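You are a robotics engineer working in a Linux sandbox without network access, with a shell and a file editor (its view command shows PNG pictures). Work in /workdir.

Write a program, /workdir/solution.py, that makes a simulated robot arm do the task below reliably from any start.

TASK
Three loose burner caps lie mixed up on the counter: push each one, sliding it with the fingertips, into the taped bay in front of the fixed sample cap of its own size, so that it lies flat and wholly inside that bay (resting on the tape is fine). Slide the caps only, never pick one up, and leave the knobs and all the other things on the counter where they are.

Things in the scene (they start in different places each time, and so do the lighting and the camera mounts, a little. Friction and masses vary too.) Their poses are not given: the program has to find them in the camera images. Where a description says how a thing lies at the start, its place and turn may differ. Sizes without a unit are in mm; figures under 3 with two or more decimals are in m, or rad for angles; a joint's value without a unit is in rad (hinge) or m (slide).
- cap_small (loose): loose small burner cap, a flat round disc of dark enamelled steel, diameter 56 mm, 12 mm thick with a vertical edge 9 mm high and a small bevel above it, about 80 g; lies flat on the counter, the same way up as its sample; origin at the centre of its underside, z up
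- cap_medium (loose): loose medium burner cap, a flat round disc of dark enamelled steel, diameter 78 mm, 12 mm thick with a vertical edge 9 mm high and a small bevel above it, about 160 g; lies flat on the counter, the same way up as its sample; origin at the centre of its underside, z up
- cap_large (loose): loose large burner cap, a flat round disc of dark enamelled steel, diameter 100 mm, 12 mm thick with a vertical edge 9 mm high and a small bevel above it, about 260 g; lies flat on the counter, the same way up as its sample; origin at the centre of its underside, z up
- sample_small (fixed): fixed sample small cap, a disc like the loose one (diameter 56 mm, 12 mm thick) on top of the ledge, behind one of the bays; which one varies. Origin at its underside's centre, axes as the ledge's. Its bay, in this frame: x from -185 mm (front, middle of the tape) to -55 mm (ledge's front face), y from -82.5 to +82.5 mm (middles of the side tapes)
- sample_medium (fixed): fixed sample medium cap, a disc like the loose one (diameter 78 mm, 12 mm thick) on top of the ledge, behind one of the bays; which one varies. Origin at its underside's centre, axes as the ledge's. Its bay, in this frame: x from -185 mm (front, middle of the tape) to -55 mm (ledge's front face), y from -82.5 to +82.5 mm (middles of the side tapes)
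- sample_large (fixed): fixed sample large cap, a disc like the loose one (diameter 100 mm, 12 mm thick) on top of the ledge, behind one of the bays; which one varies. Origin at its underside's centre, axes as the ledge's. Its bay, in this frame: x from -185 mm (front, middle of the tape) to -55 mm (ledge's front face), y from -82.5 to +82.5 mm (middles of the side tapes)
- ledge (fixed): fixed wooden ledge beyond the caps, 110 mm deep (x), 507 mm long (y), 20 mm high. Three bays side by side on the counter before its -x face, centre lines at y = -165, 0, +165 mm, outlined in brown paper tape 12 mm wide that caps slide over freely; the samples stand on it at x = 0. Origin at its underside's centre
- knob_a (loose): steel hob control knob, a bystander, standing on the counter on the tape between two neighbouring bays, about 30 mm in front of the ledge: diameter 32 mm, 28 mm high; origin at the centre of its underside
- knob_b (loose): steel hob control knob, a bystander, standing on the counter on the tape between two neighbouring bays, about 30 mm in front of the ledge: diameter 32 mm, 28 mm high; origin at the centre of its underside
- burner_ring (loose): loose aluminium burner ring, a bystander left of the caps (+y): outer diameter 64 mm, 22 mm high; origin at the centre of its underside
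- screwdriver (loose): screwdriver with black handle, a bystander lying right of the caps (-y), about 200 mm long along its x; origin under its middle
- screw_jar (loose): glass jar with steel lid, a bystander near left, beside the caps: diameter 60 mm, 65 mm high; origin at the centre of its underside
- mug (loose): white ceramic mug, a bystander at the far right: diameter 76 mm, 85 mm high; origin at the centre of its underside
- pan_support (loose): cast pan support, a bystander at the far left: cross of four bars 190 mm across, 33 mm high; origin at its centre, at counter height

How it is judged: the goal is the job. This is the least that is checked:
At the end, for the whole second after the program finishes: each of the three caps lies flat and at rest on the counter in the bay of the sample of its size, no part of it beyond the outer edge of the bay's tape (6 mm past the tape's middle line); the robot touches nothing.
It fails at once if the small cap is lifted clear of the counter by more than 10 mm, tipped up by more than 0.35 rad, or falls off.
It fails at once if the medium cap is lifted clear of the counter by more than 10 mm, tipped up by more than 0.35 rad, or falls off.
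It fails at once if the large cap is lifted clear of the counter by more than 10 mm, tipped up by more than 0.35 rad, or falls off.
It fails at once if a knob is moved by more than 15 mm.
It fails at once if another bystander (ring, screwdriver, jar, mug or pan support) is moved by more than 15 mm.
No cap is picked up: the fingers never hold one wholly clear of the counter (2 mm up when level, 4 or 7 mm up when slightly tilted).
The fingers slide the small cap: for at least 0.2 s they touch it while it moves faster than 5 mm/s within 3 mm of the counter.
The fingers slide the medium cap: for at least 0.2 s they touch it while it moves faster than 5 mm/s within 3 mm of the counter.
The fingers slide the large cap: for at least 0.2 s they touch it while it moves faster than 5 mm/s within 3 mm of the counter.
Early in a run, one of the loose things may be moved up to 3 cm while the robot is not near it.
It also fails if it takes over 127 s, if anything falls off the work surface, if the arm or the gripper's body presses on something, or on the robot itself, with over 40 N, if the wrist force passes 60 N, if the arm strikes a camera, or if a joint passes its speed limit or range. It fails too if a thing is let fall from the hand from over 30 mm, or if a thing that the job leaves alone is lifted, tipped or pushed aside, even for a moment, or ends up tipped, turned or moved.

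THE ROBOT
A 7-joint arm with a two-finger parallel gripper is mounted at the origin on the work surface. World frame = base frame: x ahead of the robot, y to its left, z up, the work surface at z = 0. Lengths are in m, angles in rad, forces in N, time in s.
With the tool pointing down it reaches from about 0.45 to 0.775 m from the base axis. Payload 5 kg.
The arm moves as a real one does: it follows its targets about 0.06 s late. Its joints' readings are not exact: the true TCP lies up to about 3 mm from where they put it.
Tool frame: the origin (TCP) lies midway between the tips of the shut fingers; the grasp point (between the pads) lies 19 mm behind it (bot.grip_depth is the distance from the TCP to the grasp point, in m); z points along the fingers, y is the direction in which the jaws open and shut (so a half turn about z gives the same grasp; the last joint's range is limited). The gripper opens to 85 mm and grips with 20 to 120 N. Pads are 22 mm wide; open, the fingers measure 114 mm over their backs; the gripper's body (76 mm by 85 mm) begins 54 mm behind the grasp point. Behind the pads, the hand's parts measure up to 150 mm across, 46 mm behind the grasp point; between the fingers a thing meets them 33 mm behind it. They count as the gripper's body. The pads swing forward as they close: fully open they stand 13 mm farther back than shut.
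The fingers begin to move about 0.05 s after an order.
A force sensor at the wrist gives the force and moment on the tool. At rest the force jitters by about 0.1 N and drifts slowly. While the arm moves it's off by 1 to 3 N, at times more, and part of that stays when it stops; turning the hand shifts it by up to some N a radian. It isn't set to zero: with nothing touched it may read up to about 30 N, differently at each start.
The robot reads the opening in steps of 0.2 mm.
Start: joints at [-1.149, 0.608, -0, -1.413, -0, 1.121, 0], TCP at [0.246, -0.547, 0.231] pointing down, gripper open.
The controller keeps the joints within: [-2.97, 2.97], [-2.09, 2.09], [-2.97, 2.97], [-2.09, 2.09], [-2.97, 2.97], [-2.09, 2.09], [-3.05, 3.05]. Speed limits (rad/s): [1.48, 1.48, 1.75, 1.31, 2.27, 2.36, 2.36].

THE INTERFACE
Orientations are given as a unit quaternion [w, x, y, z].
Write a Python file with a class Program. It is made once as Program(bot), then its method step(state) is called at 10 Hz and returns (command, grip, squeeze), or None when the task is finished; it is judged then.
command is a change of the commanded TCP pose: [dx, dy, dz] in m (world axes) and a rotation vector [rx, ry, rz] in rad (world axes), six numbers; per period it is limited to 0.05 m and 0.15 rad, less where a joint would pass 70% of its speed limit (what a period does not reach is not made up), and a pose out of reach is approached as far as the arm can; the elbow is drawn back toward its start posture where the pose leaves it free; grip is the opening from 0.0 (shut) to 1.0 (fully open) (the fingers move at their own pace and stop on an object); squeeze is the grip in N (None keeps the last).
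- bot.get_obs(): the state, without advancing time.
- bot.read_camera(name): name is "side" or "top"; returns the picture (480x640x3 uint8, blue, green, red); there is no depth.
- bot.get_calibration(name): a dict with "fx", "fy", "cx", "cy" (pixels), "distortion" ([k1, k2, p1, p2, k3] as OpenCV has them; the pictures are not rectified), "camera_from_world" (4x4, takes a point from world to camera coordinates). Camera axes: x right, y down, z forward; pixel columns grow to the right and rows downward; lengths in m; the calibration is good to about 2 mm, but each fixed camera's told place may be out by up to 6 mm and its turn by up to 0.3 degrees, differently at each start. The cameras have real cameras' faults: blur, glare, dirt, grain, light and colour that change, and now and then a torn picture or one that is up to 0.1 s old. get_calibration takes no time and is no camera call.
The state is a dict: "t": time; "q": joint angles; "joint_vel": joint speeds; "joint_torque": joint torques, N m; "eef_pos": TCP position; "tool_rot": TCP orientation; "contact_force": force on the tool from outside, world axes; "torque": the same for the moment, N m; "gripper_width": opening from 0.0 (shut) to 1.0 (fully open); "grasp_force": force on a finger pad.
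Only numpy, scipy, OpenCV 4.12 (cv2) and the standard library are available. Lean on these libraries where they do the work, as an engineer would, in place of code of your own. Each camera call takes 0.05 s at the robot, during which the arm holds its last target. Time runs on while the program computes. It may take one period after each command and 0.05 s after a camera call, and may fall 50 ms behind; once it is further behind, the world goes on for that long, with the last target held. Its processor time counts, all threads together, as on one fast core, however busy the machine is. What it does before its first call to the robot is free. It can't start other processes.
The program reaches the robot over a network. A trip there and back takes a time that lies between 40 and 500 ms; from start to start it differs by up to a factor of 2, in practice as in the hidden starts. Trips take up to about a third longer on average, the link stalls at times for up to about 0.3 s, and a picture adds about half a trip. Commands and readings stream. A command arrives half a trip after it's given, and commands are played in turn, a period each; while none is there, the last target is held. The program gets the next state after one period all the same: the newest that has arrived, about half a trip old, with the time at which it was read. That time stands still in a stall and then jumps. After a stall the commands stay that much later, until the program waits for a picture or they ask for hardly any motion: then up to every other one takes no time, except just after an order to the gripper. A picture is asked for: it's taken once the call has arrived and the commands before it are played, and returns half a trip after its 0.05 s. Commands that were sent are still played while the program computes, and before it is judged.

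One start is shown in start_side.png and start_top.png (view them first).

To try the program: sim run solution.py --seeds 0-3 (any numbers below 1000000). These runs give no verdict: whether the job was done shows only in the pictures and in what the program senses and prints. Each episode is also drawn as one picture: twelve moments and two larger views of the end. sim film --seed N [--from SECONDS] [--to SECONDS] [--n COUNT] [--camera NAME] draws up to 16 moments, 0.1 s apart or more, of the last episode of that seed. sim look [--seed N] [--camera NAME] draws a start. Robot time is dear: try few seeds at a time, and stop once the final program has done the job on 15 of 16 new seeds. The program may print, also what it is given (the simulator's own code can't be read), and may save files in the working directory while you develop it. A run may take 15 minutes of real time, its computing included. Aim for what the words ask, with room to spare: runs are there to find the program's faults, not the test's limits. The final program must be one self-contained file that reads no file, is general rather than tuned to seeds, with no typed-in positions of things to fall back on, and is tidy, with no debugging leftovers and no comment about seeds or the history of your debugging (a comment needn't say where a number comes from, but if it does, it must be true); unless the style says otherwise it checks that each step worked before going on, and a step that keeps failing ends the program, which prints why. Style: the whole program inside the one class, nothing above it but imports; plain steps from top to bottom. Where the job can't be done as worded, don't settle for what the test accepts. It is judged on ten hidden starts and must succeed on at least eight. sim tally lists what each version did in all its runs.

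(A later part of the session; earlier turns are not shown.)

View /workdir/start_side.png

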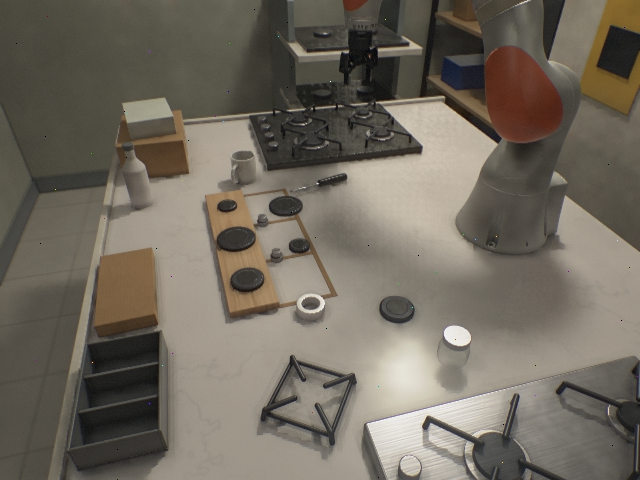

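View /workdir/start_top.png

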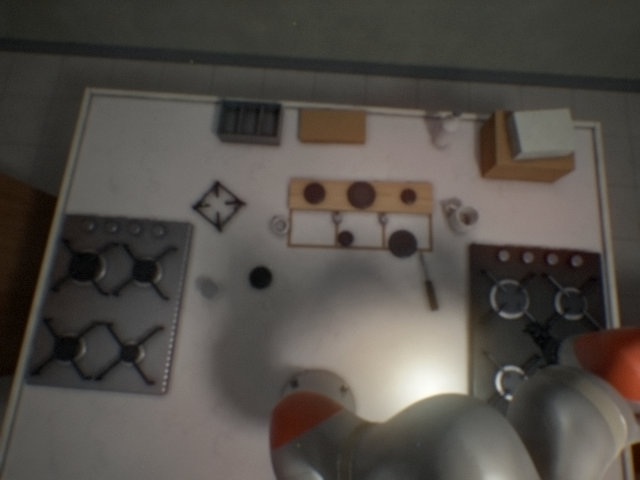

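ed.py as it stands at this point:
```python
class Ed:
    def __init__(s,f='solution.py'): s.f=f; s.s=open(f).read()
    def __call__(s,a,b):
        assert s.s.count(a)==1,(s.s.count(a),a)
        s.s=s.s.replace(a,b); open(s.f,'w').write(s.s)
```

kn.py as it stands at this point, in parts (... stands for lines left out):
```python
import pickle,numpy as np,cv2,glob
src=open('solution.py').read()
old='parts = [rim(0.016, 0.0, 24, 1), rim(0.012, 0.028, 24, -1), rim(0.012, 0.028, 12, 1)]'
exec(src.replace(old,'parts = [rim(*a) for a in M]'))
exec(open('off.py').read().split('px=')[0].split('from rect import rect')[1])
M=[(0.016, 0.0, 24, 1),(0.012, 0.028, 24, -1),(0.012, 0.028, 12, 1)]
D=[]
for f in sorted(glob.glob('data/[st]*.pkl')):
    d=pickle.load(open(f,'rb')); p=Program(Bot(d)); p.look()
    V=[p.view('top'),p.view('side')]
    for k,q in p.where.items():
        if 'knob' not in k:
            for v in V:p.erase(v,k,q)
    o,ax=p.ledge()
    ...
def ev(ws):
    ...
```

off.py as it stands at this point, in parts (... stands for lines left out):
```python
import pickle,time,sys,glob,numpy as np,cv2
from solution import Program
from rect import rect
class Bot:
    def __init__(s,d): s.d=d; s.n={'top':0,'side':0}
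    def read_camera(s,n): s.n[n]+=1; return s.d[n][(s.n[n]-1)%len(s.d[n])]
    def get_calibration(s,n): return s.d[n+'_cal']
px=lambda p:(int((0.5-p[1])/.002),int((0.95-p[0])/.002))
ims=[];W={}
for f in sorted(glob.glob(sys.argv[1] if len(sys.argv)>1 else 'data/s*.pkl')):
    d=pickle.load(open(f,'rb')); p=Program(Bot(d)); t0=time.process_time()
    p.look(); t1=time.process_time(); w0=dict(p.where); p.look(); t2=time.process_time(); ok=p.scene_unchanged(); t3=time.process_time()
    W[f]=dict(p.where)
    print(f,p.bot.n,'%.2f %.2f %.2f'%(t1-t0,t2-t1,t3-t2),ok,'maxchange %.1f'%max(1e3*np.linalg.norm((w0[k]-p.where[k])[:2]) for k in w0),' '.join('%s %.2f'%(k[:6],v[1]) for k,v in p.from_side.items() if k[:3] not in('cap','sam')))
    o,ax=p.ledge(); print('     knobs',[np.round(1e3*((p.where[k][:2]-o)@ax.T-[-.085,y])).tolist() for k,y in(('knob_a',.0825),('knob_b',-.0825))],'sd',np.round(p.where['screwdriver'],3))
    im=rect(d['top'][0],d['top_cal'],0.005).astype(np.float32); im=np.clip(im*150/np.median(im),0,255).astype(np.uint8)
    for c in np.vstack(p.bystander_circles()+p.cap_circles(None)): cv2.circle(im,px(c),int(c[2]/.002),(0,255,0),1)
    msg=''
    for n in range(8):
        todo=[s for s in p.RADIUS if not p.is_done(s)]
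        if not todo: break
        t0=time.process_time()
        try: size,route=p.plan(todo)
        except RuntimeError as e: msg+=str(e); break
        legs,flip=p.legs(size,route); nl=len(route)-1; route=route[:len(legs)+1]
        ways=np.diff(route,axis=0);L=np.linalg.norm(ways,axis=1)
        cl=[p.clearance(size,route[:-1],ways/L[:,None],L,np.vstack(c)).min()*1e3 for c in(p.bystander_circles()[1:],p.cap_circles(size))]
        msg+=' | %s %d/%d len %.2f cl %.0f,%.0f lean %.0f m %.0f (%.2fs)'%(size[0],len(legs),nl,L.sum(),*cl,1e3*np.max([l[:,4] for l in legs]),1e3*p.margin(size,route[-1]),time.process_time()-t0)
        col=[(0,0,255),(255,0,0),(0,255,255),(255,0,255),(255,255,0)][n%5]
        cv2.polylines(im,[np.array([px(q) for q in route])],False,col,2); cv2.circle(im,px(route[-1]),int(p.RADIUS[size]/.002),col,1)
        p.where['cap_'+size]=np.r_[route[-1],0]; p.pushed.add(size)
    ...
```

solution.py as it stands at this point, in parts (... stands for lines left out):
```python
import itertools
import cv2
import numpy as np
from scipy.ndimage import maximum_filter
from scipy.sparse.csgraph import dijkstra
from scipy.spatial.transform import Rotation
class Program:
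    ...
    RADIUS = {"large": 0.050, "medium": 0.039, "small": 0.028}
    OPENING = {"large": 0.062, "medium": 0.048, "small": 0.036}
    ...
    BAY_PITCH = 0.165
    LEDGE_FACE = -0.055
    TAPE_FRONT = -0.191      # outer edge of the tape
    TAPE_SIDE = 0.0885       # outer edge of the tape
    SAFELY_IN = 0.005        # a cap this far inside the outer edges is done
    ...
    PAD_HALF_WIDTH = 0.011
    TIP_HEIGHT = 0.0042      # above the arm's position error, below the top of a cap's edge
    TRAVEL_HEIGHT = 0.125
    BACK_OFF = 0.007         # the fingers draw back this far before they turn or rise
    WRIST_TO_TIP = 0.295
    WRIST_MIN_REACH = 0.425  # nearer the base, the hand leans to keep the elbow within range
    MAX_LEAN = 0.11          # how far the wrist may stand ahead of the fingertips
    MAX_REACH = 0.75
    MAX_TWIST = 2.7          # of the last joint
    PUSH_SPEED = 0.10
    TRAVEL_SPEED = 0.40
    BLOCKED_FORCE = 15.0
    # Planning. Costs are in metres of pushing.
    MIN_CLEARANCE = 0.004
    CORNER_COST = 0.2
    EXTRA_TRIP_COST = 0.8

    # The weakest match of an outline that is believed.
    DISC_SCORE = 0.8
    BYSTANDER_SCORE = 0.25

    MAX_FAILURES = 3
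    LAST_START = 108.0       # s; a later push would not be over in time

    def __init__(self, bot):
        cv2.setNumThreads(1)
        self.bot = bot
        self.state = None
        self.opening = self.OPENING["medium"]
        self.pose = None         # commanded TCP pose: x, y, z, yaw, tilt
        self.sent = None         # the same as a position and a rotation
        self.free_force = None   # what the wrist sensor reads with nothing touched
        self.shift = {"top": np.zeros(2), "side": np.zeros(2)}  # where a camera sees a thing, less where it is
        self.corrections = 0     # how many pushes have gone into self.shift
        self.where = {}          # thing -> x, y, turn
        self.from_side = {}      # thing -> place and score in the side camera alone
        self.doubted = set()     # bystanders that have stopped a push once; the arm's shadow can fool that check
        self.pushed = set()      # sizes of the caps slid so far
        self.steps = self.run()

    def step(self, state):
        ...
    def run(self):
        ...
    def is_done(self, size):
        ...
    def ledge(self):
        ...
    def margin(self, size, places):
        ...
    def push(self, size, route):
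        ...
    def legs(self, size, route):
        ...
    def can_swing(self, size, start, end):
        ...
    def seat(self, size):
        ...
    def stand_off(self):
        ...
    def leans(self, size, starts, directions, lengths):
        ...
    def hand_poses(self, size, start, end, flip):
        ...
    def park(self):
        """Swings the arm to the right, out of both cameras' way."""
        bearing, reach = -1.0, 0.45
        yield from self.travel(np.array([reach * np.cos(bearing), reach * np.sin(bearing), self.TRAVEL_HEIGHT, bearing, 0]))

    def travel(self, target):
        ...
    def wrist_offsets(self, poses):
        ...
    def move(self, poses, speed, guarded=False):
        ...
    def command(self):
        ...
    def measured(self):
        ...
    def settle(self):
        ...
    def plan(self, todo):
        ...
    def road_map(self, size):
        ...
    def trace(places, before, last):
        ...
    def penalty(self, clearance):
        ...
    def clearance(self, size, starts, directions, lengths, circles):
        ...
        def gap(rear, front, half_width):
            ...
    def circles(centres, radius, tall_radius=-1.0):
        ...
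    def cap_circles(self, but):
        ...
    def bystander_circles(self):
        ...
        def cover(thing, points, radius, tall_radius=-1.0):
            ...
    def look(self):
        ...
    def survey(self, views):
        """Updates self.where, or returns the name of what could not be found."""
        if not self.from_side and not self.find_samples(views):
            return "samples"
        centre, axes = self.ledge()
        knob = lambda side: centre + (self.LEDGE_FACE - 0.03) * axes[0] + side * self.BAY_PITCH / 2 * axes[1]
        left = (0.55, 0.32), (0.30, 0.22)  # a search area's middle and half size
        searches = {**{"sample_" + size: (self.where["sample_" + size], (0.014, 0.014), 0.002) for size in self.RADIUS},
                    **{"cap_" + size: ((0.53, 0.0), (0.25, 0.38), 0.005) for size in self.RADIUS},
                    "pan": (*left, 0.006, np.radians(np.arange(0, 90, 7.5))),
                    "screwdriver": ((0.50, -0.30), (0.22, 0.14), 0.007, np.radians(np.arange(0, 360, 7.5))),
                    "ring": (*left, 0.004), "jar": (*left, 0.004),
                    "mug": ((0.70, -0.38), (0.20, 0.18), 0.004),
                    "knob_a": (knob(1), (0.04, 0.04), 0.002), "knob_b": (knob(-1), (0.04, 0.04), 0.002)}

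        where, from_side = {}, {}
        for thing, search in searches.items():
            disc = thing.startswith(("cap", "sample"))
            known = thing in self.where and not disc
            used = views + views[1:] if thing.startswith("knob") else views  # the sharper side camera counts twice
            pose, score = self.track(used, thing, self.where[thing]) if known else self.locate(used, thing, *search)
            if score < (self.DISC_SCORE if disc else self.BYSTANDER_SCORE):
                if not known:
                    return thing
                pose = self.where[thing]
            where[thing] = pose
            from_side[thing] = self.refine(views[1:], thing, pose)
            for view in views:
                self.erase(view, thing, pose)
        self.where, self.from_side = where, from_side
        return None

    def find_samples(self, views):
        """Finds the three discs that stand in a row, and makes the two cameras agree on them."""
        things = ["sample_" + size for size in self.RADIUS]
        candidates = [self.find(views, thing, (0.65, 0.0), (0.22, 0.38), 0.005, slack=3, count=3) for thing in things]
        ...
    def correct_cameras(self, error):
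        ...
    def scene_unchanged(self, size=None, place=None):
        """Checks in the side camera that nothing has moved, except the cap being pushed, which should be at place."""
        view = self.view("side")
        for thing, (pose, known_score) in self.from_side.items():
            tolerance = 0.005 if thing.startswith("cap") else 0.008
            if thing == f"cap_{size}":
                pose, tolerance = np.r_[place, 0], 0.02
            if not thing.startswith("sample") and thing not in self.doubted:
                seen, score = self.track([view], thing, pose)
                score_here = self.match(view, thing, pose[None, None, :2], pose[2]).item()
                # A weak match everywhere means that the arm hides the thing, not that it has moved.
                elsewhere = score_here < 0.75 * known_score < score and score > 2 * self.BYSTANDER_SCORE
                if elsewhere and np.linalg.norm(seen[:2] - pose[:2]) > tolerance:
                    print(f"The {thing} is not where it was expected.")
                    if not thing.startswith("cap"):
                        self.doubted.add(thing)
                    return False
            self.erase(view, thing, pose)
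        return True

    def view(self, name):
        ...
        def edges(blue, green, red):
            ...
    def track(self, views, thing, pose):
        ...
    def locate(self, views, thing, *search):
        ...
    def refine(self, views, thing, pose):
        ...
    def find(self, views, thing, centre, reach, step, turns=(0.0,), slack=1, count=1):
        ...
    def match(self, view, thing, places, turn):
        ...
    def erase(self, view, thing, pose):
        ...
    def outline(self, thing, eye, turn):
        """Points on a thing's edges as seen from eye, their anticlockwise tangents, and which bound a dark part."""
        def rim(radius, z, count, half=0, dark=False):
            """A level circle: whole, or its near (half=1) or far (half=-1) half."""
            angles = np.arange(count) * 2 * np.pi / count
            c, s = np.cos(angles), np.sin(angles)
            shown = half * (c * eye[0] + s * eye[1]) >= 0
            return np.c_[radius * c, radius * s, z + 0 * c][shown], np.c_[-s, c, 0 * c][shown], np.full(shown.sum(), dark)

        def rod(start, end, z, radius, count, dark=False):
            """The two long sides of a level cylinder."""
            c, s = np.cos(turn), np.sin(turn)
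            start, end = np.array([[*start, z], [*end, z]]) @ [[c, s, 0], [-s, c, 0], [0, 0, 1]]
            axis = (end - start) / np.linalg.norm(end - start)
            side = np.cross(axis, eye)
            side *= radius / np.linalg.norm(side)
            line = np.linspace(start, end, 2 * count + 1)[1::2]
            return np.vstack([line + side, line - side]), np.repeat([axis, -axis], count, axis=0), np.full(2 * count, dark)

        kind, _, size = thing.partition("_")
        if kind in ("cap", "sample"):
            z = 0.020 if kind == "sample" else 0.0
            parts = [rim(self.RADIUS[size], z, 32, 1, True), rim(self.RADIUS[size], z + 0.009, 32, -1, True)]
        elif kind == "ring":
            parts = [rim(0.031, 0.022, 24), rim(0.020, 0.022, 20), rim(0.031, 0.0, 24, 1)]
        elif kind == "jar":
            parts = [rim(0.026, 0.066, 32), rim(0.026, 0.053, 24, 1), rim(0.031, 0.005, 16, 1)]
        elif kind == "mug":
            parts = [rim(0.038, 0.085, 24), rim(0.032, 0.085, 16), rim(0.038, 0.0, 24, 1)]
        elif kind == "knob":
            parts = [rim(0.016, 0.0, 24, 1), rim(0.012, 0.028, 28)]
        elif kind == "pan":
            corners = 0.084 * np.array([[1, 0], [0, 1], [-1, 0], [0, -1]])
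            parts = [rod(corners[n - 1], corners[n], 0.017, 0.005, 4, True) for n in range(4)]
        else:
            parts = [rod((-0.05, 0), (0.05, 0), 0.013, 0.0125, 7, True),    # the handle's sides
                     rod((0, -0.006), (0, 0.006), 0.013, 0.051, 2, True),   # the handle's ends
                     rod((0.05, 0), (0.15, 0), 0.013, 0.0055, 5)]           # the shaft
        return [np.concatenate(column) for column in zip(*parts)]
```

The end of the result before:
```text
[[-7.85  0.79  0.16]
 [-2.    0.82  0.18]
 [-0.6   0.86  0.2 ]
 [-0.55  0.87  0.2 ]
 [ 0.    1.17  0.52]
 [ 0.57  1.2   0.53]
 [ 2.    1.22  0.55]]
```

```bash
cd /workdir; python3 - <<'E'
from ed import Ed
rep=Ed()
a=rep.s[rep.s.index('        def rod(start'):rep.s.index('        kind, _, size = thing')]
rep(a,'''        def bar(start, end, z, radius, count):
            """The edge of a dark level cylinder that runs anticlockwise from start to end."""
            c, s = np.cos(turn), np.sin(turn)
            start, end = np.array([[*start, z], [*end, z]]) @ [[c, s, 0], [-s, c, 0], [0, 0, 1]]
            axis = (end - start) / np.linalg.norm(end - start)
            side = np.cross(axis, eye)
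            line = np.linspace(start, end, 2 * count + 1)[1::2]
            return line + radius * side / np.linalg.norm(side), np.tile(axis, (count, 1)), np.full(count, True)

        def rod(start, end, *shape):
            return [bar(start, end, *shape), bar(end, start, *shape)]

''')
a=rep.s[rep.s.index('            parts = [rod(corners'):rep.s.index('        return [np.concatenate(column)')]
rep(a,'''            parts = [edge for n in range(4) for edge in rod(corners[n - 1], corners[n], 0.017, 0.005, 4)]
        else:
            handle, shaft = rod((-0.05, 0), (0.05, 0), 0.013, 0.0125, 8), rod((0.055, 0), (0.148, 0), 0.013, 0.0045, 8)
            ends = [bar((0.051 * e, -0.008 * e), (0.051 * e, 0.008 * e), 0.013, 0.0, 2) for e in (1, -1)]
            parts = handle + shaft + ends
''')
a=rep.s[rep.s.index('        where, from_side = {}, {}'):rep.s.index('            from_side[thing] = self.refine')]
rep(a,'''        where, from_side = {}, {}
        for thing, search in searches.items():
            disc = thing.startswith(("cap", "sample"))
            # For thin things the sharper side camera counts twice.
            used = views + views[1:] if thing.startswith(("knob", "screwdriver")) else views
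            if thing in self.where and not disc:
                pose, score = self.track(used, thing, self.where[thing])
                if score < self.STILL_SEEN * self.first_score[thing]:
                    pose = self.where[thing]
            else:
                pose, score = self.locate(used, thing, *search)
                if score < (self.DISC_SCORE if disc else self.BYSTANDER_SCORE):
                    return thing
                self.first_score[thing] = score
            where[thing] = pose
''')
rep('''    BYSTANDER_SCORE = 0.25
''','''    BYSTANDER_SCORE = 0.25
    STILL_SEEN = 0.75        # for a thing found before, as a share of its score then
''')
rep('score_here < 0.75 * known_score < score','score_here < self.STILL_SEEN * known_score < score')
rep('''        self.from_side = {} ''','''        self.first_score = {}    # thing -> how well its outline matched when it was searched for
        self.from_side = {} ''')
rep('bearing, reach = -1.0, 0.45','bearing, reach = -1.1, 0.45')
E
cat > replay.py <<'E'
import pickle,numpy as np,glob,sys
from solution import Program
class B:
    def read_camera(s,n): x=s.d['pics'][s.i];s.i+=1;assert x[1]==n;return x[2]
    def get_calibration(s,n): return s.d[n+'_cal']
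for f in sorted(glob.glob(sys.argv[1])):
    b=B();b.d=pickle.load(open(f,'rb'));p=Program(b);L=[]
    for k,_,_ in b.d['log']:
        b.i=k-2;p.look();L.append(dict(p.where))
    print(f,' '.join('%s %.0f'%(k[:6],1e3*max(np.linalg.norm((w[k]-L[0][k])*[1,1,.15]) for w in L)) for k in L[0] if k[:3]!='cap'))
E
python3 replay.py 'data/r*.pkl'; OPENBLAS_NUM_THREADS=1 python3 off.py 'data/[st]*.pkl' > o2.txt; grep -c True o2.txt; grep -B2 'no way' o2.txt | cut -c1-20; grep -o 'maxchange [0-9.]*' o2.txt | sort -k2 -n | tail -3;  grep -o 'sd .*' o2.txt | sort -k3 | awk '{printf "%s | ",$0}'; head -1 o2.txt; cat solution.py
```

```text
data/r000.pkl sample 0 sample 0 sample 0 pan 0 screwd 0 ring 0 jar 0 mug 0 knob_a 0 knob_b 1
data/r003.pkl sample 1 sample 0 sample 1 pan 0 screwd 0 ring 0 jar 0 mug 1 knob_a 1 knob_b 1
data/r005.pkl sample 0 sample 0 sample 0 pan 0 screwd 0 ring 1 jar 0 mug 0 knob_a 0 knob_b 0
data/r011.pkl sample 0 sample 0 sample 1 pan 0 screwd 3 ring 1 jar 1 mug 6 knob_a 1 knob_b 1
data/r025.pkl sample 0 sample 1 sample 0 pan 5 screwd 2 ring 1 jar 0 mug 1 knob_a 0 knob_b 1
data/r047.pkl sample 0 sample 0 sample 1 pan 0 screwd 0 ring 0 jar 0 mug 1 knob_a 0 knob_b 0
data/r055.pkl sample 0 sample 0 sample 0 pan 5 screwd 0 ring 1 jar 0 mug 1 knob_a 1 knob_b 1
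56
data/s02.pkl {'top':
     knobs [[2.0, 2.
      | l 1/1 len 0.
--
data/s11.pkl {'top':
     knobs [[4.0, 3.
      | s 1/1 len 0.
maxchange 2.8
maxchange 6.3
maxchange 7.2
sd [ 0.351 -0.339  0.393] | sd [ 0.356 -0.362  0.428] | sd [ 0.356 -0.37   0.471] | sd [ 0.358 -0.346  0.279] | sd [ 0.358 -0.365  6.17 ] | sd [ 0.359 -0.396  0.34 ] | sd [ 0.36  -0.389  0.654] | sd [ 0.369 -0.393  0.148] | sd [ 0.372 -0.374  0.035] | sd [ 0.376 -0.34   0.41 ] | sd [ 0.377 -0.374  0.017] | sd [ 0.381 -0.328  0.052] | sd [ 0.386 -0.36   0.052] | sd [ 0.388 -0.362  6.222] | sd [ 0.39  -0.368  0.358] | sd [ 0.395 -0.349  0.358] | sd [ 0.395 -0.361  0.637] | sd [ 0.395 -0.384  6.187] | sd [ 0.397 -0.377 -0.052] | sd [ 0.398 -0.329  6.222] | sd [ 0.399 -0.354  0.524] | sd [ 0.399 -0.405  0.297] | sd [ 0.4   -0.36   0.166] | sd [ 0.4   -0.405  0.262] | sd [ 0.401 -0.382  0.428] | sd [ 0.402 -0.394  0.227] | sd [ 0.404 -0.354  0.34 ] | sd [ 0.405 -0.372  0.017] | sd [ 0.405 -0.389  0.209] | sd [ 0.405 -0.405  0.62 ] | sd [ 0.407 -0.389  0.358] | sd [ 0.409 -0.346  0.332] | sd [ 0.409 -0.349  0.524] | sd [ 0.409 -0.354  0.358] | sd [ 0.409 -0.362  0.166] | sd [ 0.411 -0.365  0.201] | sd [ 0.412 -0.405  0.62 ] | sd [ 0.414 -0.372  0.297] | sd [ 0.416 -0.365  0.297] | sd [ 0.417 -0.362  0.559] | sd [ 0.418 -0.349  6.152] | sd [ 0.419 -0.36   0.262] | sd [ 0.42  -0.391  0.41 ] | sd [ 0.42  -0.393  0.576] | sd [ 0.421 -0.323  0.113] | sd [ 0.422 -0.395  0.332] | sd [ 0.423 -0.401  0.62 ] | sd [ 0.425 -0.311  0.035] | sd [ 0.425 -0.375  0.131] | sd [ 0.43  -0.372  0.   ] | sd [ 0.435 -0.335 -0.07 ] | sd [ 0.435 -0.363  0.323] | sd [ 0.441 -0.312  0.244] | sd [ 0.442 -0.352  0.113] | sd [ 0.458 -0.382  0.393] | sd [ 0.46  -0.372  0.279] | data/s00.pkl {'top': 2, 'side': 3} 0.85 0.26 0.07 True maxchange 1.0 pan 1.00 screwd 1.21 ring 0.97 jar 0.99 mug 0.59 knob_a 0.85 knob_b 0.77
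import itertools

import cv2
import numpy as np
from scipy.ndimage import maximum_filter
from scipy.sparse.csgraph import dijkstra
from scipy.spatial.transform import Rotation


class Program:
    """Slides three burner caps into the bays of their samples.

    The half-open fingertips stand behind a cap, just above the counter. The round cap seats
    itself between them and so follows the hand. A route is a chain of straight pushes; at a
    corner the hand backs off a little and swings round the cap. Lengths are in m.
    """

    RADIUS = {"large": 0.050, "medium": 0.039, "small": 0.028}
    OPENING = {"large": 0.062, "medium": 0.048, "small": 0.036}

    # The bays, in the frame of a sample.
    BAY_PITCH = 0.165
    LEDGE_FACE = -0.055
    TAPE_FRONT = -0.191      # outer edge of the tape
    TAPE_SIDE = 0.0885       # outer edge of the tape
    SAFELY_IN = 0.005        # a cap this far inside the outer edges is done

    # The hand.
    PAD_HALF_WIDTH = 0.011
    TIP_HEIGHT = 0.0042      # above the arm's position error, below the top of a cap's edge
    TRAVEL_HEIGHT = 0.125
    BACK_OFF = 0.007         # the fingers draw back this far before they turn or rise
    WRIST_TO_TIP = 0.295
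    WRIST_MIN_REACH = 0.425  # nearer the base, the hand leans to keep the elbow within range
    MAX_LEAN = 0.11          # how far the wrist may stand ahead of the fingertips
    MAX_REACH = 0.75
    MAX_TWIST = 2.7          # of the last joint
    PUSH_SPEED = 0.10
    TRAVEL_SPEED = 0.40
    BLOCKED_FORCE = 15.0

    # Planning. Costs are in metres of pushing.
    MIN_CLEARANCE = 0.004
    CORNER_COST = 0.2
    EXTRA_TRIP_COST = 0.8

    # The weakest match of an outline that is believed.
    DISC_SCORE = 0.8
    BYSTANDER_SCORE = 0.25
    STILL_SEEN = 0.75        # for a thing found before, as a share of its score then

    MAX_FAILURES = 3
    LAST_START = 108.0       # s; a later push would not be over in time

    def __init__(self, bot):
        cv2.setNumThreads(1)
        self.bot = bot
        self.state = None
        self.opening = self.OPENING["medium"]
        self.pose = None         # commanded TCP pose: x, y, z, yaw, tilt
        self.sent = None         # the same as a position and a rotation
        self.free_force = None   # what the wrist sensor reads with nothing touched
        self.shift = {"top": np.zeros(2), "side": np.zeros(2)}  # where a camera sees a thing, less where it is
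        self.corrections = 0     # how many pushes have gone into self.shift
        self.where = {}          # thing -> x, y, turn
        self.first_score = {}    # thing -> how well its outline matched when it was searched for
        self.from_side = {}      # thing -> place and score in the side camera alone
        self.doubted = set()     # bystanders that have stopped a push once; the arm's shadow can fool that check
        self.pushed = set()      # sizes of the caps slid so far
        self.steps = self.run()

    def step(self, state):
        self.state = state
        try:
            return next(self.steps), self.opening / 0.085, None
        except StopIteration:
            return None
        except RuntimeError as reason:
            print(f"Stopped at {state['t']:.0f} s: {reason}")
            return None

    # ------------------------------------------------------------------ the job

    def run(self):
        self.sent = self.measured()
        x, y, z = self.state["eef_pos"]
        self.pose = np.array([x, y, z, np.arctan2(y, x) - self.state["q"][6], 0.0])
        self.look()

        failures = 0
        while todo := [size for size in self.RADIUS if not self.is_done(size)]:
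            if self.state["t"] > self.LAST_START:
                raise RuntimeError(f"no time left for: {', '.join(todo)}")
            size, route = self.plan(todo)
            cap = "cap_" + size
            before = self.where[cap][:2].copy()

            expected = yield from self.push(size, route)
            yield from self.park()
            self.look()

            after = self.where[cap][:2]
            if expected is not None and np.linalg.norm(after - before) > 0.015:
                self.pushed.add(size)
            if expected is not None and np.linalg.norm(after - expected) < 0.015:
                failures = 0
                self.correct_cameras(after - expected)
            else:
                failures += 1
                print(f"The push of the {size} cap did not go as planned.")
                if failures == self.MAX_FAILURES:
                    raise RuntimeError(f"{failures} pushes in a row failed")

        margins = (f"{size} {1000 * self.margin(size, self.where['cap_' + size][:2]):.0f} mm" for size in self.RADIUS)
        print("Done. Inside the tape's outer edge by:", ", ".join(margins))

    def is_done(self, size):
        return size in self.pushed and self.margin(size, self.where["cap_" + size][:2]) >= self.SAFELY_IN

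    def ledge(self):
        """The ledge's centre, and its x and y axes as rows."""
        samples = sorted((self.where["sample_" + size][:2] for size in self.RADIUS), key=lambda p: p[1])
        y_axis = (samples[2] - samples[0]) / np.linalg.norm(samples[2] - samples[0])
        return np.mean(samples, axis=0), np.array([[y_axis[1], -y_axis[0]], y_axis])

    def margin(self, size, places):
        """How far inside the outer edge of its bay's tape a cap at each place would lie."""
        x, y = ((places - self.where["sample_" + size][:2]) @ self.ledge()[1].T).T
        return np.minimum(x - self.TAPE_FRONT, self.TAPE_SIDE - np.abs(y)) - self.RADIUS[size]

    # ------------------------------------------------------------------ pushing

    def push(self, size, route):
        """Pushes a cap along as much of its route as the hand can follow without rising.

        Returns where the cap should now lie, or None if the push was broken off.
        """
        legs, flip = self.legs(size, route)
        self.opening = self.OPENING[size]
        stance = legs[0][0]
        down = self.hand_poses(size, stance, stance, flip)[0]
        yield from self.travel(np.r_[down[:2], self.TRAVEL_HEIGHT, down[3:]])
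        unchanged = self.scene_unchanged()
        yield from self.settle()
        if abs(self.state["gripper_width"] * 0.085 - self.opening) > 0.003:
            raise RuntimeError("the gripper does not take the opening it was given")
        if not unchanged:
            return None

        self.free_force = np.array(self.state["contact_force"])
        going = yield from self.move(np.linspace(self.pose, down), 2 * self.PUSH_SPEED, guarded=True)
        for number, leg in enumerate(legs):
            going = going and (number == 0 or self.scene_unchanged(size, stance[:2]))
            for target in leg[number == 0:]:
                if going:
                    poses = self.hand_poses(size, stance, target, flip)
                    going = yield from self.move(poses, self.PUSH_SPEED, guarded=True)
                    stance = target

        up = np.r_[self.pose[:2], self.TRAVEL_HEIGHT, self.pose[3:]]
        yield from self.move(np.linspace(self.pose, up), 2 * self.PUSH_SPEED)
        return stance[:2] if going else None

    def legs(self, size, route):
        """Each straight push as three stances (ready, arrived, drawn back), and the half turns of the hand to use.

        A stance is the cap's x and y, the heading, the fingers' gap to the cap, and the lean.
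        """
        ways = np.diff(route, axis=0)
        lengths = np.linalg.norm(ways, axis=1)
        headings = np.unwrap(np.arctan2(ways[:, 1], ways[:, 0]))
        first_lean, last_lean = self.leans(size, route[:-1], ways / lengths[:, None], lengths)
        legs, flip = [], 0
        for i, heading in enumerate(headings):
            leg = np.array([[*route[i], heading, self.BACK_OFF if legs else self.stand_off(), first_lean[i]],
                            [*route[i + 1], heading, 0.0, last_lean[i]],
                            [*route[i + 1], heading, self.BACK_OFF, last_lean[i]]])
            stances = np.vstack(legs + [leg])
            twists = stances[:, 2] - np.arctan2(stances[:, 1], stances[:, 0])
            flips = [n for n in range(-2, 3) if np.abs(twists + n * np.pi).max() < self.MAX_TWIST]
            if legs and not (flips and self.can_swing(size, legs[-1][-1], leg[0])):
                break
            legs.append(leg)
            flip = min(flips, key=lambda n: np.abs(twists + n * np.pi).max())
        return legs, flip

    def can_swing(self, size, start, end):
        """Whether the hand has the room and the reach to go round the cap from one stance to the next."""
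        stances = np.linspace(start, end, 20)
        directions = np.c_[np.cos(stances[:, 2]), np.sin(stances[:, 2])]
        wrists = stances[:, :2] + directions * (stances[:, 4] - stances[:, 3] - self.seat(size))[:, None]
        circles = np.vstack(self.bystander_circles() + self.cap_circles(size))
        room = self.clearance(size, stances[:, :2], directions, np.zeros(20), circles)
        needed = min(room[0].min(), room[-1].min(), 0.012)
        return room.min() >= needed and np.linalg.norm(wrists, axis=1).min() > self.WRIST_MIN_REACH - 0.006

    def seat(self, size):
        """From the middle of the fingertips to the centre of a cap that rests against both."""
        return self.PAD_HALF_WIDTH + np.sqrt(self.RADIUS[size] ** 2 - (self.OPENING[size] / 2) ** 2)

    def stand_off(self):
        """How far behind a cap the fingers come down: farther while the cameras' error is unknown."""
        return 0.014 if self.corrections else 0.020

    def leans(self, size, starts, directions, lengths):
        """How far the wrist must stand ahead of the fingertips at the start and at the end of each push."""
        along = (starts * directions).sum(1)
        half_chord = np.sqrt(np.maximum(self.WRIST_MIN_REACH ** 2 - (starts ** 2).sum(1) + along ** 2, 0))
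        too_near = (half_chord > 0) & (along + lengths - self.seat(size) > -half_chord)
        lean = half_chord - (along - self.seat(size) - self.stand_off())
        return np.maximum(lean, 0) * too_near, np.maximum(lean - lengths, 0) * too_near

    def hand_poses(self, size, start, end, flip):
        """The TCP poses that lead from one stance to another."""
        x, y, heading, gap, lean = np.linspace(start, end).T
        tilt = np.arcsin(lean / self.WRIST_TO_TIP)
        swing = 0.0572 - np.sqrt(0.0575 ** 2 - (self.OPENING[size] / 2 - 0.0055) ** 2)  # open tips stand behind the TCP
        behind = self.seat(size) + gap + swing * np.sin(tilt)
        z = self.TIP_HEIGHT + self.PAD_HALF_WIDTH * np.sin(tilt) - swing * np.cos(tilt)
        return np.c_[x - behind * np.cos(heading), y - behind * np.sin(heading), z,
                     heading + flip * np.pi, tilt * (-1) ** flip]

    # ------------------------------------------------------------------ moving the arm

    def park(self):
        """Swings the arm to the right, out of both cameras' way."""
        bearing, reach = -1.1, 0.45
        yield from self.travel(np.array([reach * np.cos(bearing), reach * np.sin(bearing), self.TRAVEL_HEIGHT, bearing, 0]))

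    def travel(self, target):
        """Moves above everything, the wrist on an arc round the base."""
        ends = np.array([self.pose, target])
        wrists = ends[:, :2] + self.wrist_offsets(ends)
        bearing = np.linspace(*np.arctan2(wrists[:, 1], wrists[:, 0]))
        reach = np.linspace(*np.linalg.norm(wrists, axis=1))
        poses = np.linspace(*ends)
        poses[:, :2] = np.c_[reach * np.cos(bearing), reach * np.sin(bearing)] - self.wrist_offsets(poses)
        yield from self.move(poses, self.TRAVEL_SPEED)

    def wrist_offsets(self, poses):
        return self.WRIST_TO_TIP * np.sin(poses[:, 4:]) * np.c_[np.cos(poses[:, 3]), np.sin(poses[:, 3])]

    def move(self, poses, speed, guarded=False):
        """Runs through evenly spaced poses, easing in and out. A blocked hand goes back and returns False."""
        twist = poses[:, 3] - np.arctan2(poses[:, 1], poses[:, 0])
        seconds = max(np.linalg.norm(np.diff(poses[:, :3], axis=0), axis=1).sum() / speed,
                      np.ptp(np.linalg.norm(poses[:, :2] + self.wrist_offsets(poses), axis=1)) / 0.17,
                      np.ptp(poses[:, 3]) / 1.2, np.ptp(twist) / 1.2, np.ptp(poses[:, 4]) / 0.4)
        pace = np.convolve(np.ones(max(int(np.ceil(10 * seconds)), 1)), np.ones(3 if seconds < 0.2 else 5))
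< truncated lines 269-398 >
...           along = np.maximum(np.maximum(np.float32(rear) - ahead, beyond - np.float32(front)), 0)
            return np.sqrt(along ** 2 + np.maximum(aside - half_width, 0) ** 2)

        rear, front, half_open = -self.seat(size) - self.stand_off(), -self.seat(size), self.OPENING[size] / 2
        cap = gap(0, 0, 0) - self.RADIUS[size] + 0.5 * np.maximum(-ahead, 0)  # what it leaves behind counts less
        room = np.minimum(cap, gap(rear - 0.012, front + 0.012, half_open + 0.016)) - radius
        if tall_radius.max() > 0:
            first, last = (0.25 * lean[:, None] for lean in self.leans(size, starts, directions, lengths))
            links = gap(rear + first - 0.020, front + last + 0.020, half_open + 0.038)
            body = gap(rear + first, front + last, 0) - 0.043
            room = np.minimum(room, np.minimum(links, body) - tall_radius)
        return room

    @staticmethod
    def circles(centres, radius, tall_radius=-1.0):
        """Rows of x, y, radius, and the radius of what stands high enough to meet the hand."""
        centres = np.atleast_2d(centres)
        return np.c_[centres, np.tile([radius, tall_radius], (len(centres), 1))]

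    def cap_circles(self, but):
        return [self.circles(self.where["cap_" + size][:2], radius) for size, radius in self.RADIUS.items() if size != but]

    def bystander_circles(self):
        """For each thing that must not be touched, circles that cover it."""
        def cover(thing, points, radius, tall_radius=-1.0):
            x, y, turn = self.where[thing]
            c, s = np.cos(turn), np.sin(turn)
            return self.circles([x, y] + np.atleast_2d(points) @ [[c, s], [-s, c]], radius, tall_radius)

        centre, axes = self.ledge()
        corners = 0.087 * np.array([[1, 0], [0, 1], [-1, 0], [0, -1]])
        return [self.circles(centre + np.linspace(-0.21, 0.21, 13)[:, None] * axes[1], -self.LEDGE_FACE),
                cover("knob_a", [0, 0], 0.016),
                cover("knob_b", [0, 0], 0.016),
                cover("ring", [0, 0], 0.032),
                cover("jar", [0, 0], 0.030, 0.030),
                cover("mug", [0, 0], 0.038, 0.065),
                cover("pan", np.vstack([np.linspace(corners[n - 1], corners[n], 3, endpoint=False) for n in range(4)]), 0.012),
                np.vstack([cover("screwdriver", np.linspace([-0.042, 0], [0.042, 0], 5), 0.015),
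                           cover("screwdriver", np.linspace([0.065, 0], [0.147, 0], 6), 0.006)])]

    # ------------------------------------------------------------------ seeing

    def look(self):
        """Finds everything in both cameras, with the arm out of the way."""
        for _ in range(self.MAX_FAILURES):
            missing = self.survey([self.view("top"), self.view("side")])
            if missing is None:
                return
        raise RuntimeError(f"cannot find the {missing} in the pictures")

    def survey(self, views):
        """Updates self.where, or returns the name of what could not be found."""
        if not self.from_side and not self.find_samples(views):
            return "samples"
        centre, axes = self.ledge()
        knob = lambda side: centre + (self.LEDGE_FACE - 0.03) * axes[0] + side * self.BAY_PITCH / 2 * axes[1]
        left = (0.55, 0.32), (0.30, 0.22)  # a search area's middle and half size
        searches = {**{"sample_" + size: (self.where["sample_" + size], (0.014, 0.014), 0.002) for size in self.RADIUS},
                    **{"cap_" + size: ((0.53, 0.0), (0.25, 0.38), 0.005) for size in self.RADIUS},
                    "pan": (*left, 0.006, np.radians(np.arange(0, 90, 7.5))),
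                    "screwdriver": ((0.50, -0.30), (0.22, 0.14), 0.007, np.radians(np.arange(0, 360, 7.5))),
                    "ring": (*left, 0.004), "jar": (*left, 0.004),
                    "mug": ((0.70, -0.38), (0.20, 0.18), 0.004),
                    "knob_a": (knob(1), (0.04, 0.04), 0.002), "knob_b": (knob(-1), (0.04, 0.04), 0.002)}

        where, from_side = {}, {}
        for thing, search in searches.items():
            disc = thing.startswith(("cap", "sample"))
            # For thin things the sharper side camera counts twice.
            used = views + views[1:] if thing.startswith(("knob", "screwdriver")) else views
            if thing in self.where and not disc:
                pose, score = self.track(used, thing, self.where[thing])
                if score < self.STILL_SEEN * self.first_score[thing]:
                    pose = self.where[thing]
            else:
                pose, score = self.locate(used, thing, *search)
                if score < (self.DISC_SCORE if disc else self.BYSTANDER_SCORE):
                    return thing
                self.first_score[thing] = score
            where[thing] = pose
            from_side[thing] = self.refine(views[1:], thing, pose)
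            for view in views:
                self.erase(view, thing, pose)
        self.where, self.from_side = where, from_side
        return None

    def find_samples(self, views):
        """Finds the three discs that stand in a row, and makes the two cameras agree on them."""
        things = ["sample_" + size for size in self.RADIUS]
        candidates = [self.find(views, thing, (0.65, 0.0), (0.22, 0.38), 0.005, slack=3, count=3) for thing in things]
        rows = []
        for row in itertools.product(*candidates):
            spacings = sorted(np.linalg.norm(a[0] - b[0]) for a, b in itertools.combinations(row, 2))
            if np.allclose(spacings, self.BAY_PITCH * np.array([1, 1, 2]), rtol=0, atol=0.02):
                rows.append(row)
        if not rows:
            return False
        row = max(rows, key=lambda row: sum(score for _, score in row))
        top, side = (np.array([self.find([view], thing, pose, (0.016, 0.016), 0.001)[0][0]
                               for thing, (pose, _) in zip(things, row)]) for view in views)
        disagreement = np.median(top - side, axis=0)[:2]
        top_share = np.array([0.5, 0.3])  # the side camera looks along y at a slant, so it errs more in y
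        self.shift = {"top": top_share * disagreement, "side": (top_share - 1) * disagreement}
        self.where = {thing: pose for thing, (pose, _) in zip(things, row)}
        return True

    def correct_cameras(self, error):
        """The fingers leave a cap at a known place, which shows the cameras' error. Keeps the mean of these errors."""
        self.corrections += 1
        error = error / self.corrections
        for name in self.shift:
            self.shift[name] = self.shift[name] + error
        for thing, (pose, score) in self.from_side.items():
            self.where[thing] = self.where[thing] - np.r_[error, 0]
            self.from_side[thing] = pose - np.r_[error, 0], score

    def scene_unchanged(self, size=None, place=None):
        """Checks in the side camera that nothing has moved, except the cap being pushed, which should be at place."""
        view = self.view("side")
        for thing, (pose, known_score) in self.from_side.items():
            tolerance = 0.005 if thing.startswith("cap") else 0.008
            if thing == f"cap_{size}":
                pose, tolerance = np.r_[place, 0], 0.02
            if not thing.startswith("sample") and thing not in self.doubted:
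                seen, score = self.track([view], thing, pose)
                score_here = self.match(view, thing, pose[None, None, :2], pose[2]).item()
                # A weak match everywhere means that the arm hides the thing, not that it has moved.
                elsewhere = score_here < self.STILL_SEEN * known_score < score and score > 2 * self.BYSTANDER_SCORE
                if elsewhere and np.linalg.norm(seen[:2] - pose[:2]) > tolerance:
                    print(f"The {thing} is not where it was expected.")
                    if not thing.startswith("cap"):
                        self.doubted.add(thing)
                    return False
            self.erase(view, thing, pose)
        return True

    def view(self, name):
        """Takes a picture and turns it into fields of edge directions that depend little on the lighting."""
        picture = self.bot.read_camera(name)
        camera = self.bot.get_calibration(name)
        lens = np.array([[camera["fx"], 0, camera["cx"]], [0, camera["fy"], camera["cy"]], [0, 0, 1]])
        mount = np.asarray(camera["camera_from_world"])
        picture = cv2.undistort(np.float32(cv2.medianBlur(picture, 3)), lens, np.asarray(camera["distortion"]))

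        def edges(blue, green, red):
            grey = np.maximum(cv2.transform(picture, np.array([[blue, green, red]])), 0)
            grey = np.log(cv2.GaussianBlur(grey, (0, 0), 0.9) + 0.3 * grey.mean() + 1)
            slope = np.dstack([cv2.Sobel(grey, -1, 1, 0), cv2.Sobel(grey, -1, 0, 1)]) / 8
            power = cv2.GaussianBlur(slope[..., 0] ** 2 + slope[..., 1] ** 2, (0, 0), 3)
            return slope / np.sqrt(power + 0.012 ** 2)[..., None]

        # Glare can make a sample as light as the wood it stands on, but not as orange.
        return {"name": name, "edges": edges(0.1, 0.35, 0.55), "wood_edges": edges(-0.65, 0.0, 1.0),
                "projection": lens @ mount[:3], "eye": -mount[:3, :3].T @ mount[:3, 3]}

    def track(self, views, thing, pose):
        """Locates a thing near where it was."""
        turns = pose[2] + np.radians(np.arange(-20, 21, 4)) if thing in ("pan", "screwdriver") else (0.0,)
        return self.locate(views, thing, pose, (0.036, 0.036), 0.003, turns)

    def locate(self, views, thing, *search):
        """The pose and score of a thing: the best of a coarse search's candidates, once refined."""
        candidates = self.find(views, thing, *search, count=2)
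        return max((self.refine(views, thing, pose) for pose, _ in candidates), key=lambda found: found[1])

    def refine(self, views, thing, pose):
        turns = {"pan": np.arange(-6, 7, 2), "screwdriver": np.r_[-7:8, 173:188]}.get(thing, [0])
        step = 0.001 if len(turns) == 1 else 0.002
        return self.find(views, thing, pose, (0.008, 0.008), step, pose[2] + np.radians(turns))[0]

    def find(self, views, thing, centre, reach, step, turns=(0.0,), slack=1, count=1):
        """The best poses of a thing on a grid, with their scores. The cameras may disagree by slack cells."""
        xs, ys = (c + step * np.arange(-round(r / step), round(r / step) + 1) for c, r in zip(centre, reach))
        places = np.stack(np.meshgrid(xs, ys, indexing="ij"), axis=-1)
        scores = np.mean([[maximum_filter(self.match(view, thing, places, turn), slack) for turn in turns]
                          for view in views], axis=0)
        found = []
        for _ in range(count):
            k, i, j = np.unravel_index(scores.argmax(), scores.shape)
            found.append((np.r_[places[i, j], turns[k]], scores[k, i, j]))
            scores[:, np.linalg.norm(places - places[i, j], axis=2) < 0.03] = -1
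        return found

    def match(self, view, thing, places, turn):
        """How well the picture's edges follow a thing's outline at each place."""
        origins = np.pad(places.reshape(-1, 2) + self.shift[view["name"]], ((0, 0), (0, 1)))
        middle = origins.mean(0)
        points, tangents, dark = self.outline(thing, view["eye"] - middle, turn)
        ends = cv2.perspectiveTransform(middle + [points, points + 0.001 * tangents], view["projection"])
        tx, ty = np.float32((ends[1] - ends[0]).T / np.linalg.norm(ends[1] - ends[0], axis=1))
        pixels = cv2.perspectiveTransform(np.float32(origins)[:, None] + np.float32(points), view["projection"])
        edges = view["wood_edges" if thing.startswith("sample") else "edges"]
        gx, gy = cv2.split(cv2.remap(edges, pixels, None, cv2.INTER_LINEAR))
        outward, askew = gy * tx - gx * ty, np.abs(gx * tx + gy * ty)
        return np.where(dark, outward - 0.5 * askew, np.abs(outward) - askew).mean(1).reshape(places.shape[:2])

    def erase(self, view, thing, pose):
        """Wipes a found thing's edges, so that nothing else is matched to them."""
        origin = np.r_[pose[:2] + self.shift[view["name"]], 0]
        points = origin + self.outline(thing, view["eye"] - origin, pose[2])[0]
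        hull = cv2.convexHull(np.int32(np.round(cv2.perspectiveTransform(points[None], view["projection"]))))
        cv2.fillConvexPoly(view["edges"], hull, (0, 0))
        cv2.polylines(view["edges"], [hull], True, (0, 0), 4)

    def outline(self, thing, eye, turn):
        """Points on a thing's edges as seen from eye, their anticlockwise tangents, and which bound a dark part."""
        def rim(radius, z, count, half=0, dark=False):
            """A level circle: whole, or its near (half=1) or far (half=-1) half."""
            angles = np.arange(count) * 2 * np.pi / count
            c, s = np.cos(angles), np.sin(angles)
            shown = half * (c * eye[0] + s * eye[1]) >= 0
            return np.c_[radius * c, radius * s, z + 0 * c][shown], np.c_[-s, c, 0 * c][shown], np.full(shown.sum(), dark)

        def bar(start, end, z, radius, count):
            """The edge of a dark level cylinder that runs anticlockwise from start to end."""
            c, s = np.cos(turn), np.sin(turn)
            start, end = np.array([[*start, z], [*end, z]]) @ [[c, s, 0], [-s, c, 0], [0, 0, 1]]
            axis = (end - start) / np.linalg.norm(end - start)
            side = np.cross(axis, eye)
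            line = np.linspace(start, end, 2 * count + 1)[1::2]
            return line + radius * side / np.linalg.norm(side), np.tile(axis, (count, 1)), np.full(count, True)

        def rod(start, end, *shape):
            return [bar(start, end, *shape), bar(end, start, *shape)]

        kind, _, size = thing.partition("_")
        if kind in ("cap", "sample"):
            z = 0.020 if kind == "sample" else 0.0
            parts = [rim(self.RADIUS[size], z, 32, 1, True), rim(self.RADIUS[size], z + 0.009, 32, -1, True)]
        elif kind == "ring":
            parts = [rim(0.031, 0.022, 24), rim(0.020, 0.022, 20), rim(0.031, 0.0, 24, 1)]
        elif kind == "jar":
            parts = [rim(0.026, 0.066, 32), rim(0.026, 0.053, 24, 1), rim(0.031, 0.005, 16, 1)]
        elif kind == "mug":
            parts = [rim(0.038, 0.085, 24), rim(0.032, 0.085, 16), rim(0.038, 0.0, 24, 1)]
        elif kind == "knob":
            parts = [rim(0.016, 0.0, 24, 1), rim(0.012, 0.028, 28)]
        elif kind == "pan":
            corners = 0.084 * np.array([[1, 0], [0, 1], [-1, 0], [0, -1]])
            parts = [edge for n in range(4) for edge in rod(corners[n - 1], corners[n], 0.017, 0.005, 4)]
        else:
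            handle, shaft = rod((-0.05, 0), (0.05, 0), 0.013, 0.0125, 8), rod((0.055, 0), (0.148, 0), 0.013, 0.0045, 8)
            ends = [bar((0.051 * e, -0.008 * e), (0.051 * e, 0.008 * e), 0.013, 0.0, 2) for e in (1, -1)]
            parts = handle + shaft + ends
        return [np.concatenate(column) for column in zip(*parts)]
```

```bash
cd /workdir; cp solution.py v2.py; OPENBLAS_NUM_THREADS=1 python3 mc.py 2>&1 | tail -2; python3 - <<'E'
from ed import Ed
rep=Ed()
rep('''    OPENING = {"large": 0.062, "medium": 0.048, "small": 0.036}
''','')
rep('self.opening = self.OPENING["medium"]','self.opening = 0.085')
rep.s=rep.s.replace('self.OPENING[size]','self.spread(size)')
rep('''    def seat(self''','''    def spread(self, size):
        """The gap between the fingers: wider while the cameras' error is unknown."""
        return self.RADIUS[size] * (1.0 if self.corrections else 1.25)

    def seat(self''')
rep('np.linspace([0.065, 0], [0.147, 0], 6), 0.006)','np.linspace([0.065, 0], [0.147, 0], 8), 0.005)')
rep('MIN_CLEARANCE = 0.004','MIN_CLEARANCE = 0.003')
E
OPENBLAS_NUM_THREADS=1 python3 mc.py 2>&1 | tail -2; sed -i "s/p.pushed.add(size)/p.pushed.add(size); p.corrections=1/" off.py; OPENBLAS_NUM_THREADS=1 python3 off.py 'data/[st]*.pkl' > o2.txt; grep -B2 -E 'no way|cl (1[0-4]|[0-9]),|,(1[0-4]|[0-9]) lean' o2.txt | grep -v -e knobs -e '^--'| cut -c1-290 | sed 's/{.*//'; sed -n 268,400p solution.py
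```

```text
[(25, 'noway small'), (73, 'bay'), (154, 'noway small'), (200, 'bay'), (213, 'bay'), (266, 'noway medium'), (275, 'bay'), (378, 'bay'), (432, 'bay'), (453, 'noway medium'), (577, 'bay'), (597, 'noway small')]
588 T [44.35430987 59.44126756 74.94381182 92.25740393] clear [ 6. 10. 14. 20. 25.] first [18. 21. 25. 35.] [  0   0   0 359 181  41   4   3]
[(73, 'bay'), (200, 'bay'), (275, 'bay'), (432, 'bay'), (577, 'bay'), (597, 'noway small')]
594 T [44.00601606 59.18319511 75.65348874 88.51850268] clear [ 6. 11. 16. 21. 25.] first [18. 22. 24. 35.] [  0   0   0 375 171  41   4   3]
data/s02.pkl 
      | l 1/1 len 0.10 cl 23,21 lean 0 m -39 (0.12s) | s 1/1 len 0.22 cl 31,36 lean 0 m 40 (0.11s) | m 1/1 len 0.28 cl 34,35 lean 0 m 29 (0.06s)no way into the bay without touching something else for: large
data/s11.pkl 
      | s 1/1 len 0.14 cl 45,143 lean 36 m 40 (0.11s) | m 1/4 len 0.16 cl 8,147 lean 0 m -380 (0.07s) | m 3/3 len 0.55 cl 36,41 lean 82 m 29 (0.07s) | l 3/3 len 0.55 cl 33,35 lean 26 m 18 (0.04s)
data/s16.pkl 
      | s 1/1 len 0.18 cl 65,31 lean 38 m 40 (0.12s) | m 2/2 len 0.24 cl 29,95 lean 0 m 29 (0.07s) | l 2/2 len 0.34 cl 10,42 lean 17 m 23 (0.03s)
data/t20.pkl 
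      | s 1/1 len 0.17 cl 42,101 lean 22 m 40 (0.14s) | m 1/1 len 0.23 cl 30,99 lean 0 m 29 (0.08s) | l 3/3 len 0.67 cl 13,51 lean 79 m 12 (0.03s)
data/t25.pkl 
      | l 1/1 len 0.06 cl 40,34 lean 0 m -212 (0.15s) | s 1/1 len 0.14 cl 46,46 lean 0 m 40 (0.15s) | l 2/2 len 0.35 cl 32,46 lean 7 m 18 (0.10s) | m 2/2 len 0.17 cl 9,112 lean 0 m 29 (0.05s)
data/t47.pkl 
      | s 1/1 len 0.21 cl 37,63 lean 11 m 40 (0.15s) | l 1/1 len 0.21 cl 39,261 lean 63 m 18 (0.09s) | m 1/2 len 0.11 cl 9,97 lean 0 m -238 (0.05s) | m 1/1 len 0.30 cl 33,80 lean 75 m 29 (0.04s)
    def measured(self):
        return np.array(self.state["eef_pos"]), Rotation.from_quat(self.state["tool_rot"], scalar_first=True)

    def settle(self):
        """Waits until the arm is at its target, making up for any motion that the controller cut short."""
        for _ in range(self.MAX_FAILURES):
            yield np.zeros(6)
            deadline = self.state["t"] + 1.2
            while self.state["t"] < deadline:
                position, rotation = self.measured()
                if np.linalg.norm(position - self.sent[0]) < 0.0004 and (rotation * self.sent[1].inv()).magnitude() < 0.004:
                    return
                yield np.zeros(6)
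            self.sent = self.measured()
            yield self.command()
        raise RuntimeError("the arm does not reach its target")

    # ------------------------------------------------------------------ planning

    def plan(self, todo):
        """Chooses the cap least hindered by the others and its route, or a cap to move out of another's way."""
        maps = {size: self.road_map(size) for size in todo}
        caution = 0.1 if self.corrections else 0.4  # tight routes wait until the cameras' error is known
        options, clear_routes, to_go, reach = [], {}, {}, {}
        for size, (places, costs, crowding, finish) in maps.items():
            cost, before = dijkstra(costs, indices=0, return_predecessors=True)
            to_go[size] = np.zeros(len(places))
            if np.isfinite((cost + finish).min()):
                clear_routes[size] = self.trace(places, before, (cost + finish).argmin())
                goals = np.flatnonzero(np.isfinite(finish))
                to_go[size] = (dijkstra(costs.T, indices=goals) + finish[goals, None]).min(0)
            reach[size] = cost, before = dijkstra(costs + crowding, indices=0, return_predecessors=True)
            total = (cost + finish).min()
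            if np.isfinite(total):
                options.append((total - (1 - caution) * to_go[size][0], size, self.trace(places, before, (cost + finish).argmin())))

        for blocker, size in itertools.permutations(todo, 2):
            if size not in clear_routes:
                continue
            places, (cost, before), route = maps[blocker][0], reach[blocker], clear_routes[size]
            third, = set(self.RADIUS) - {blocker, size}
            circles = np.vstack([self.circles(places, self.RADIUS[blocker]),
                                 self.circles(self.where["cap_" + third][:2], self.RADIUS[third])])
            ways = np.diff(route, axis=0)
            lengths = np.linalg.norm(ways, axis=1)
            hindrance = self.penalty(self.clearance(size, route[:-1], ways / lengths[:, None], lengths, circles)).sum(0)
            total = (1 + caution) * cost + to_go[blocker] - to_go[blocker][0] + hindrance[:-1] + min(hindrance[-1], 3.0)
            total[hindrance[:-1] > hindrance[0] - self.CORNER_COST] = np.inf  # the move has to help
            if np.isfinite(total.min()):
                options.append((total.min() + self.EXTRA_TRIP_COST + caution * to_go[size][0], blocker,
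                                self.trace(places, before, total.argmin())))

        if not options:
            raise RuntimeError(f"no way into the bay without touching something else for: {', '.join(todo)}")
        return min(options, key=lambda option: option[0])[1:]

    def road_map(self, size):
        """Places for a cap, its own first, with the cost of the straight push between any two.

        Also returns what the other caps add to those costs, and the cost of ending at each place.
        """
        radius, start = self.RADIUS[size], self.where["cap_" + size][:2]
        centre, axes = self.ledge()
        bystanders = self.bystander_circles()
        grid = lambda xs, ys: np.array(list(itertools.product(xs, ys)))
        middle = (self.TAPE_FRONT + self.LEDGE_FACE) / 2
        play = np.array([middle - self.TAPE_FRONT, self.TAPE_SIDE]) - radius - self.SAFELY_IN - 0.002
        bay = self.where["sample_" + size][:2] + middle * axes[0]
        angles = np.arange(24) * np.pi / 12
        places = np.vstack([bay + (grid(np.linspace(-1, 1, 5), np.linspace(-1, 1, 7)) * play) @ axes,
                            *(start + way * np.c_[np.cos(angles), np.sin(angles)] for way in (0.03, 0.06)),
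                            centre + grid(np.arange(-0.15, -0.40, -0.03), np.arange(-0.297, 0.3, 0.033)) @ axes])
        solid = np.vstack(bystanders)
        free = (np.linalg.norm(places[:, None] - solid[:, :2], axis=2) - solid[:, 2]).min(1) > radius
        places = np.vstack([start, places[free & (np.linalg.norm(places, axis=1) > self.WRIST_MIN_REACH - 0.02)]])

        shortest = 0.008 if size in self.pushed else 0.028
        i, j = np.nonzero(np.linalg.norm(places[:, None] - places, axis=2) > shortest)
        lengths = np.linalg.norm(places[j] - places[i], axis=1)
        directions = (places[j] - places[i]) / lengths[:, None]
        lean = self.leans(size, places[i], directions, lengths)[0]
        tips = places[i] - (self.seat(size) + self.stand_off()) * directions
        usable = (lean < self.MAX_LEAN) & (np.linalg.norm(tips, axis=1) < self.MAX_REACH)
        i, j, lengths, directions, lean = (a[usable] for a in (i, j, lengths, directions, lean))
        penalties = lambda things: sum(self.penalty(self.clearance(size, places[i], directions, lengths, circles).min(1))
                                       for circles in things)

        costs, crowding = np.full((2, len(places), len(places)), np.inf)
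        costs[i, j] = lengths + self.CORNER_COST + lean + penalties(bystanders)
        crowding[i, j] = penalties(self.cap_circles(size))
        margins = self.margin(size, places)
        finish = np.where(margins > self.SAFELY_IN, self.penalty(margins) + 4 * np.linalg.norm(places - bay, axis=1), np.inf)
        finish[0] = np.inf
        return places, costs, crowding, finish

    @staticmethod
    def trace(places, before, last):
        chain = [last]
        while chain[-1] != 0:
            chain.append(before[chain[-1]])
        return places[chain[::-1]]

    def penalty(self, clearance):
        return np.where(clearance < self.MIN_CLEARANCE, np.inf, 6 * np.exp(-clearance / 0.008))

    def clearance(self, size, starts, directions, lengths, circles):
        """The least gap, for each push and each circle, to the cap, the fingers or the hand above them."""
        sideways = directions[:, ::-1] * [-1, 1]
        ahead, aside = (np.float32(d @ circles[:, :2].T - (starts * d).sum(1, keepdims=True)) for d in (directions, sideways))
        aside, beyond = np.abs(aside), ahead - np.float32(lengths[:, None])
        radius, tall_radius = np.float32(circles[:, 2:].T)

        def gap(rear, front, half_width):
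            """To a box that reaches from rear to front of the cap's centre and is swept along the push."""
            along = np.maximum(np.maximum(np.float32(rear) - ahead, beyond - np.float32(front)), 0)
            return np.sqrt(along ** 2 + np.maximum(aside - half_width, 0) ** 2)

        rear, front, half_open = -self.seat(size) - self.stand_off(), -self.seat(size), self.spread(size) / 2
        cap = gap(0, 0, 0) - self.RADIUS[size] + 0.5 * np.maximum(-ahead, 0)  # what it leaves behind counts less
        room = np.minimum(cap, gap(rear - 0.012, front + 0.012, half_open + 0.016)) - radius
        if tall_radius.max() > 0:
            first, last = (0.25 * lean[:, None] for lean in self.leans(size, starts, directions, lengths))
            links = gap(rear + first - 0.020, front + last + 0.020, half_open + 0.038)
            body = gap(rear + first, front + last, 0) - 0.043
            room = np.minimum(room, np.minimum(links, body) - tall_radius)
        return room

    @staticmethod
    def circles(centres, radius, tall_radius=-1.0):
        """Rows of x, y, radius, and the radius of what stands high enough to meet the hand."""
        centres = np.atleast_2d(centres)
        return np.c_[centres, np.tile([radius, tall_radius], (len(centres), 1))]
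```

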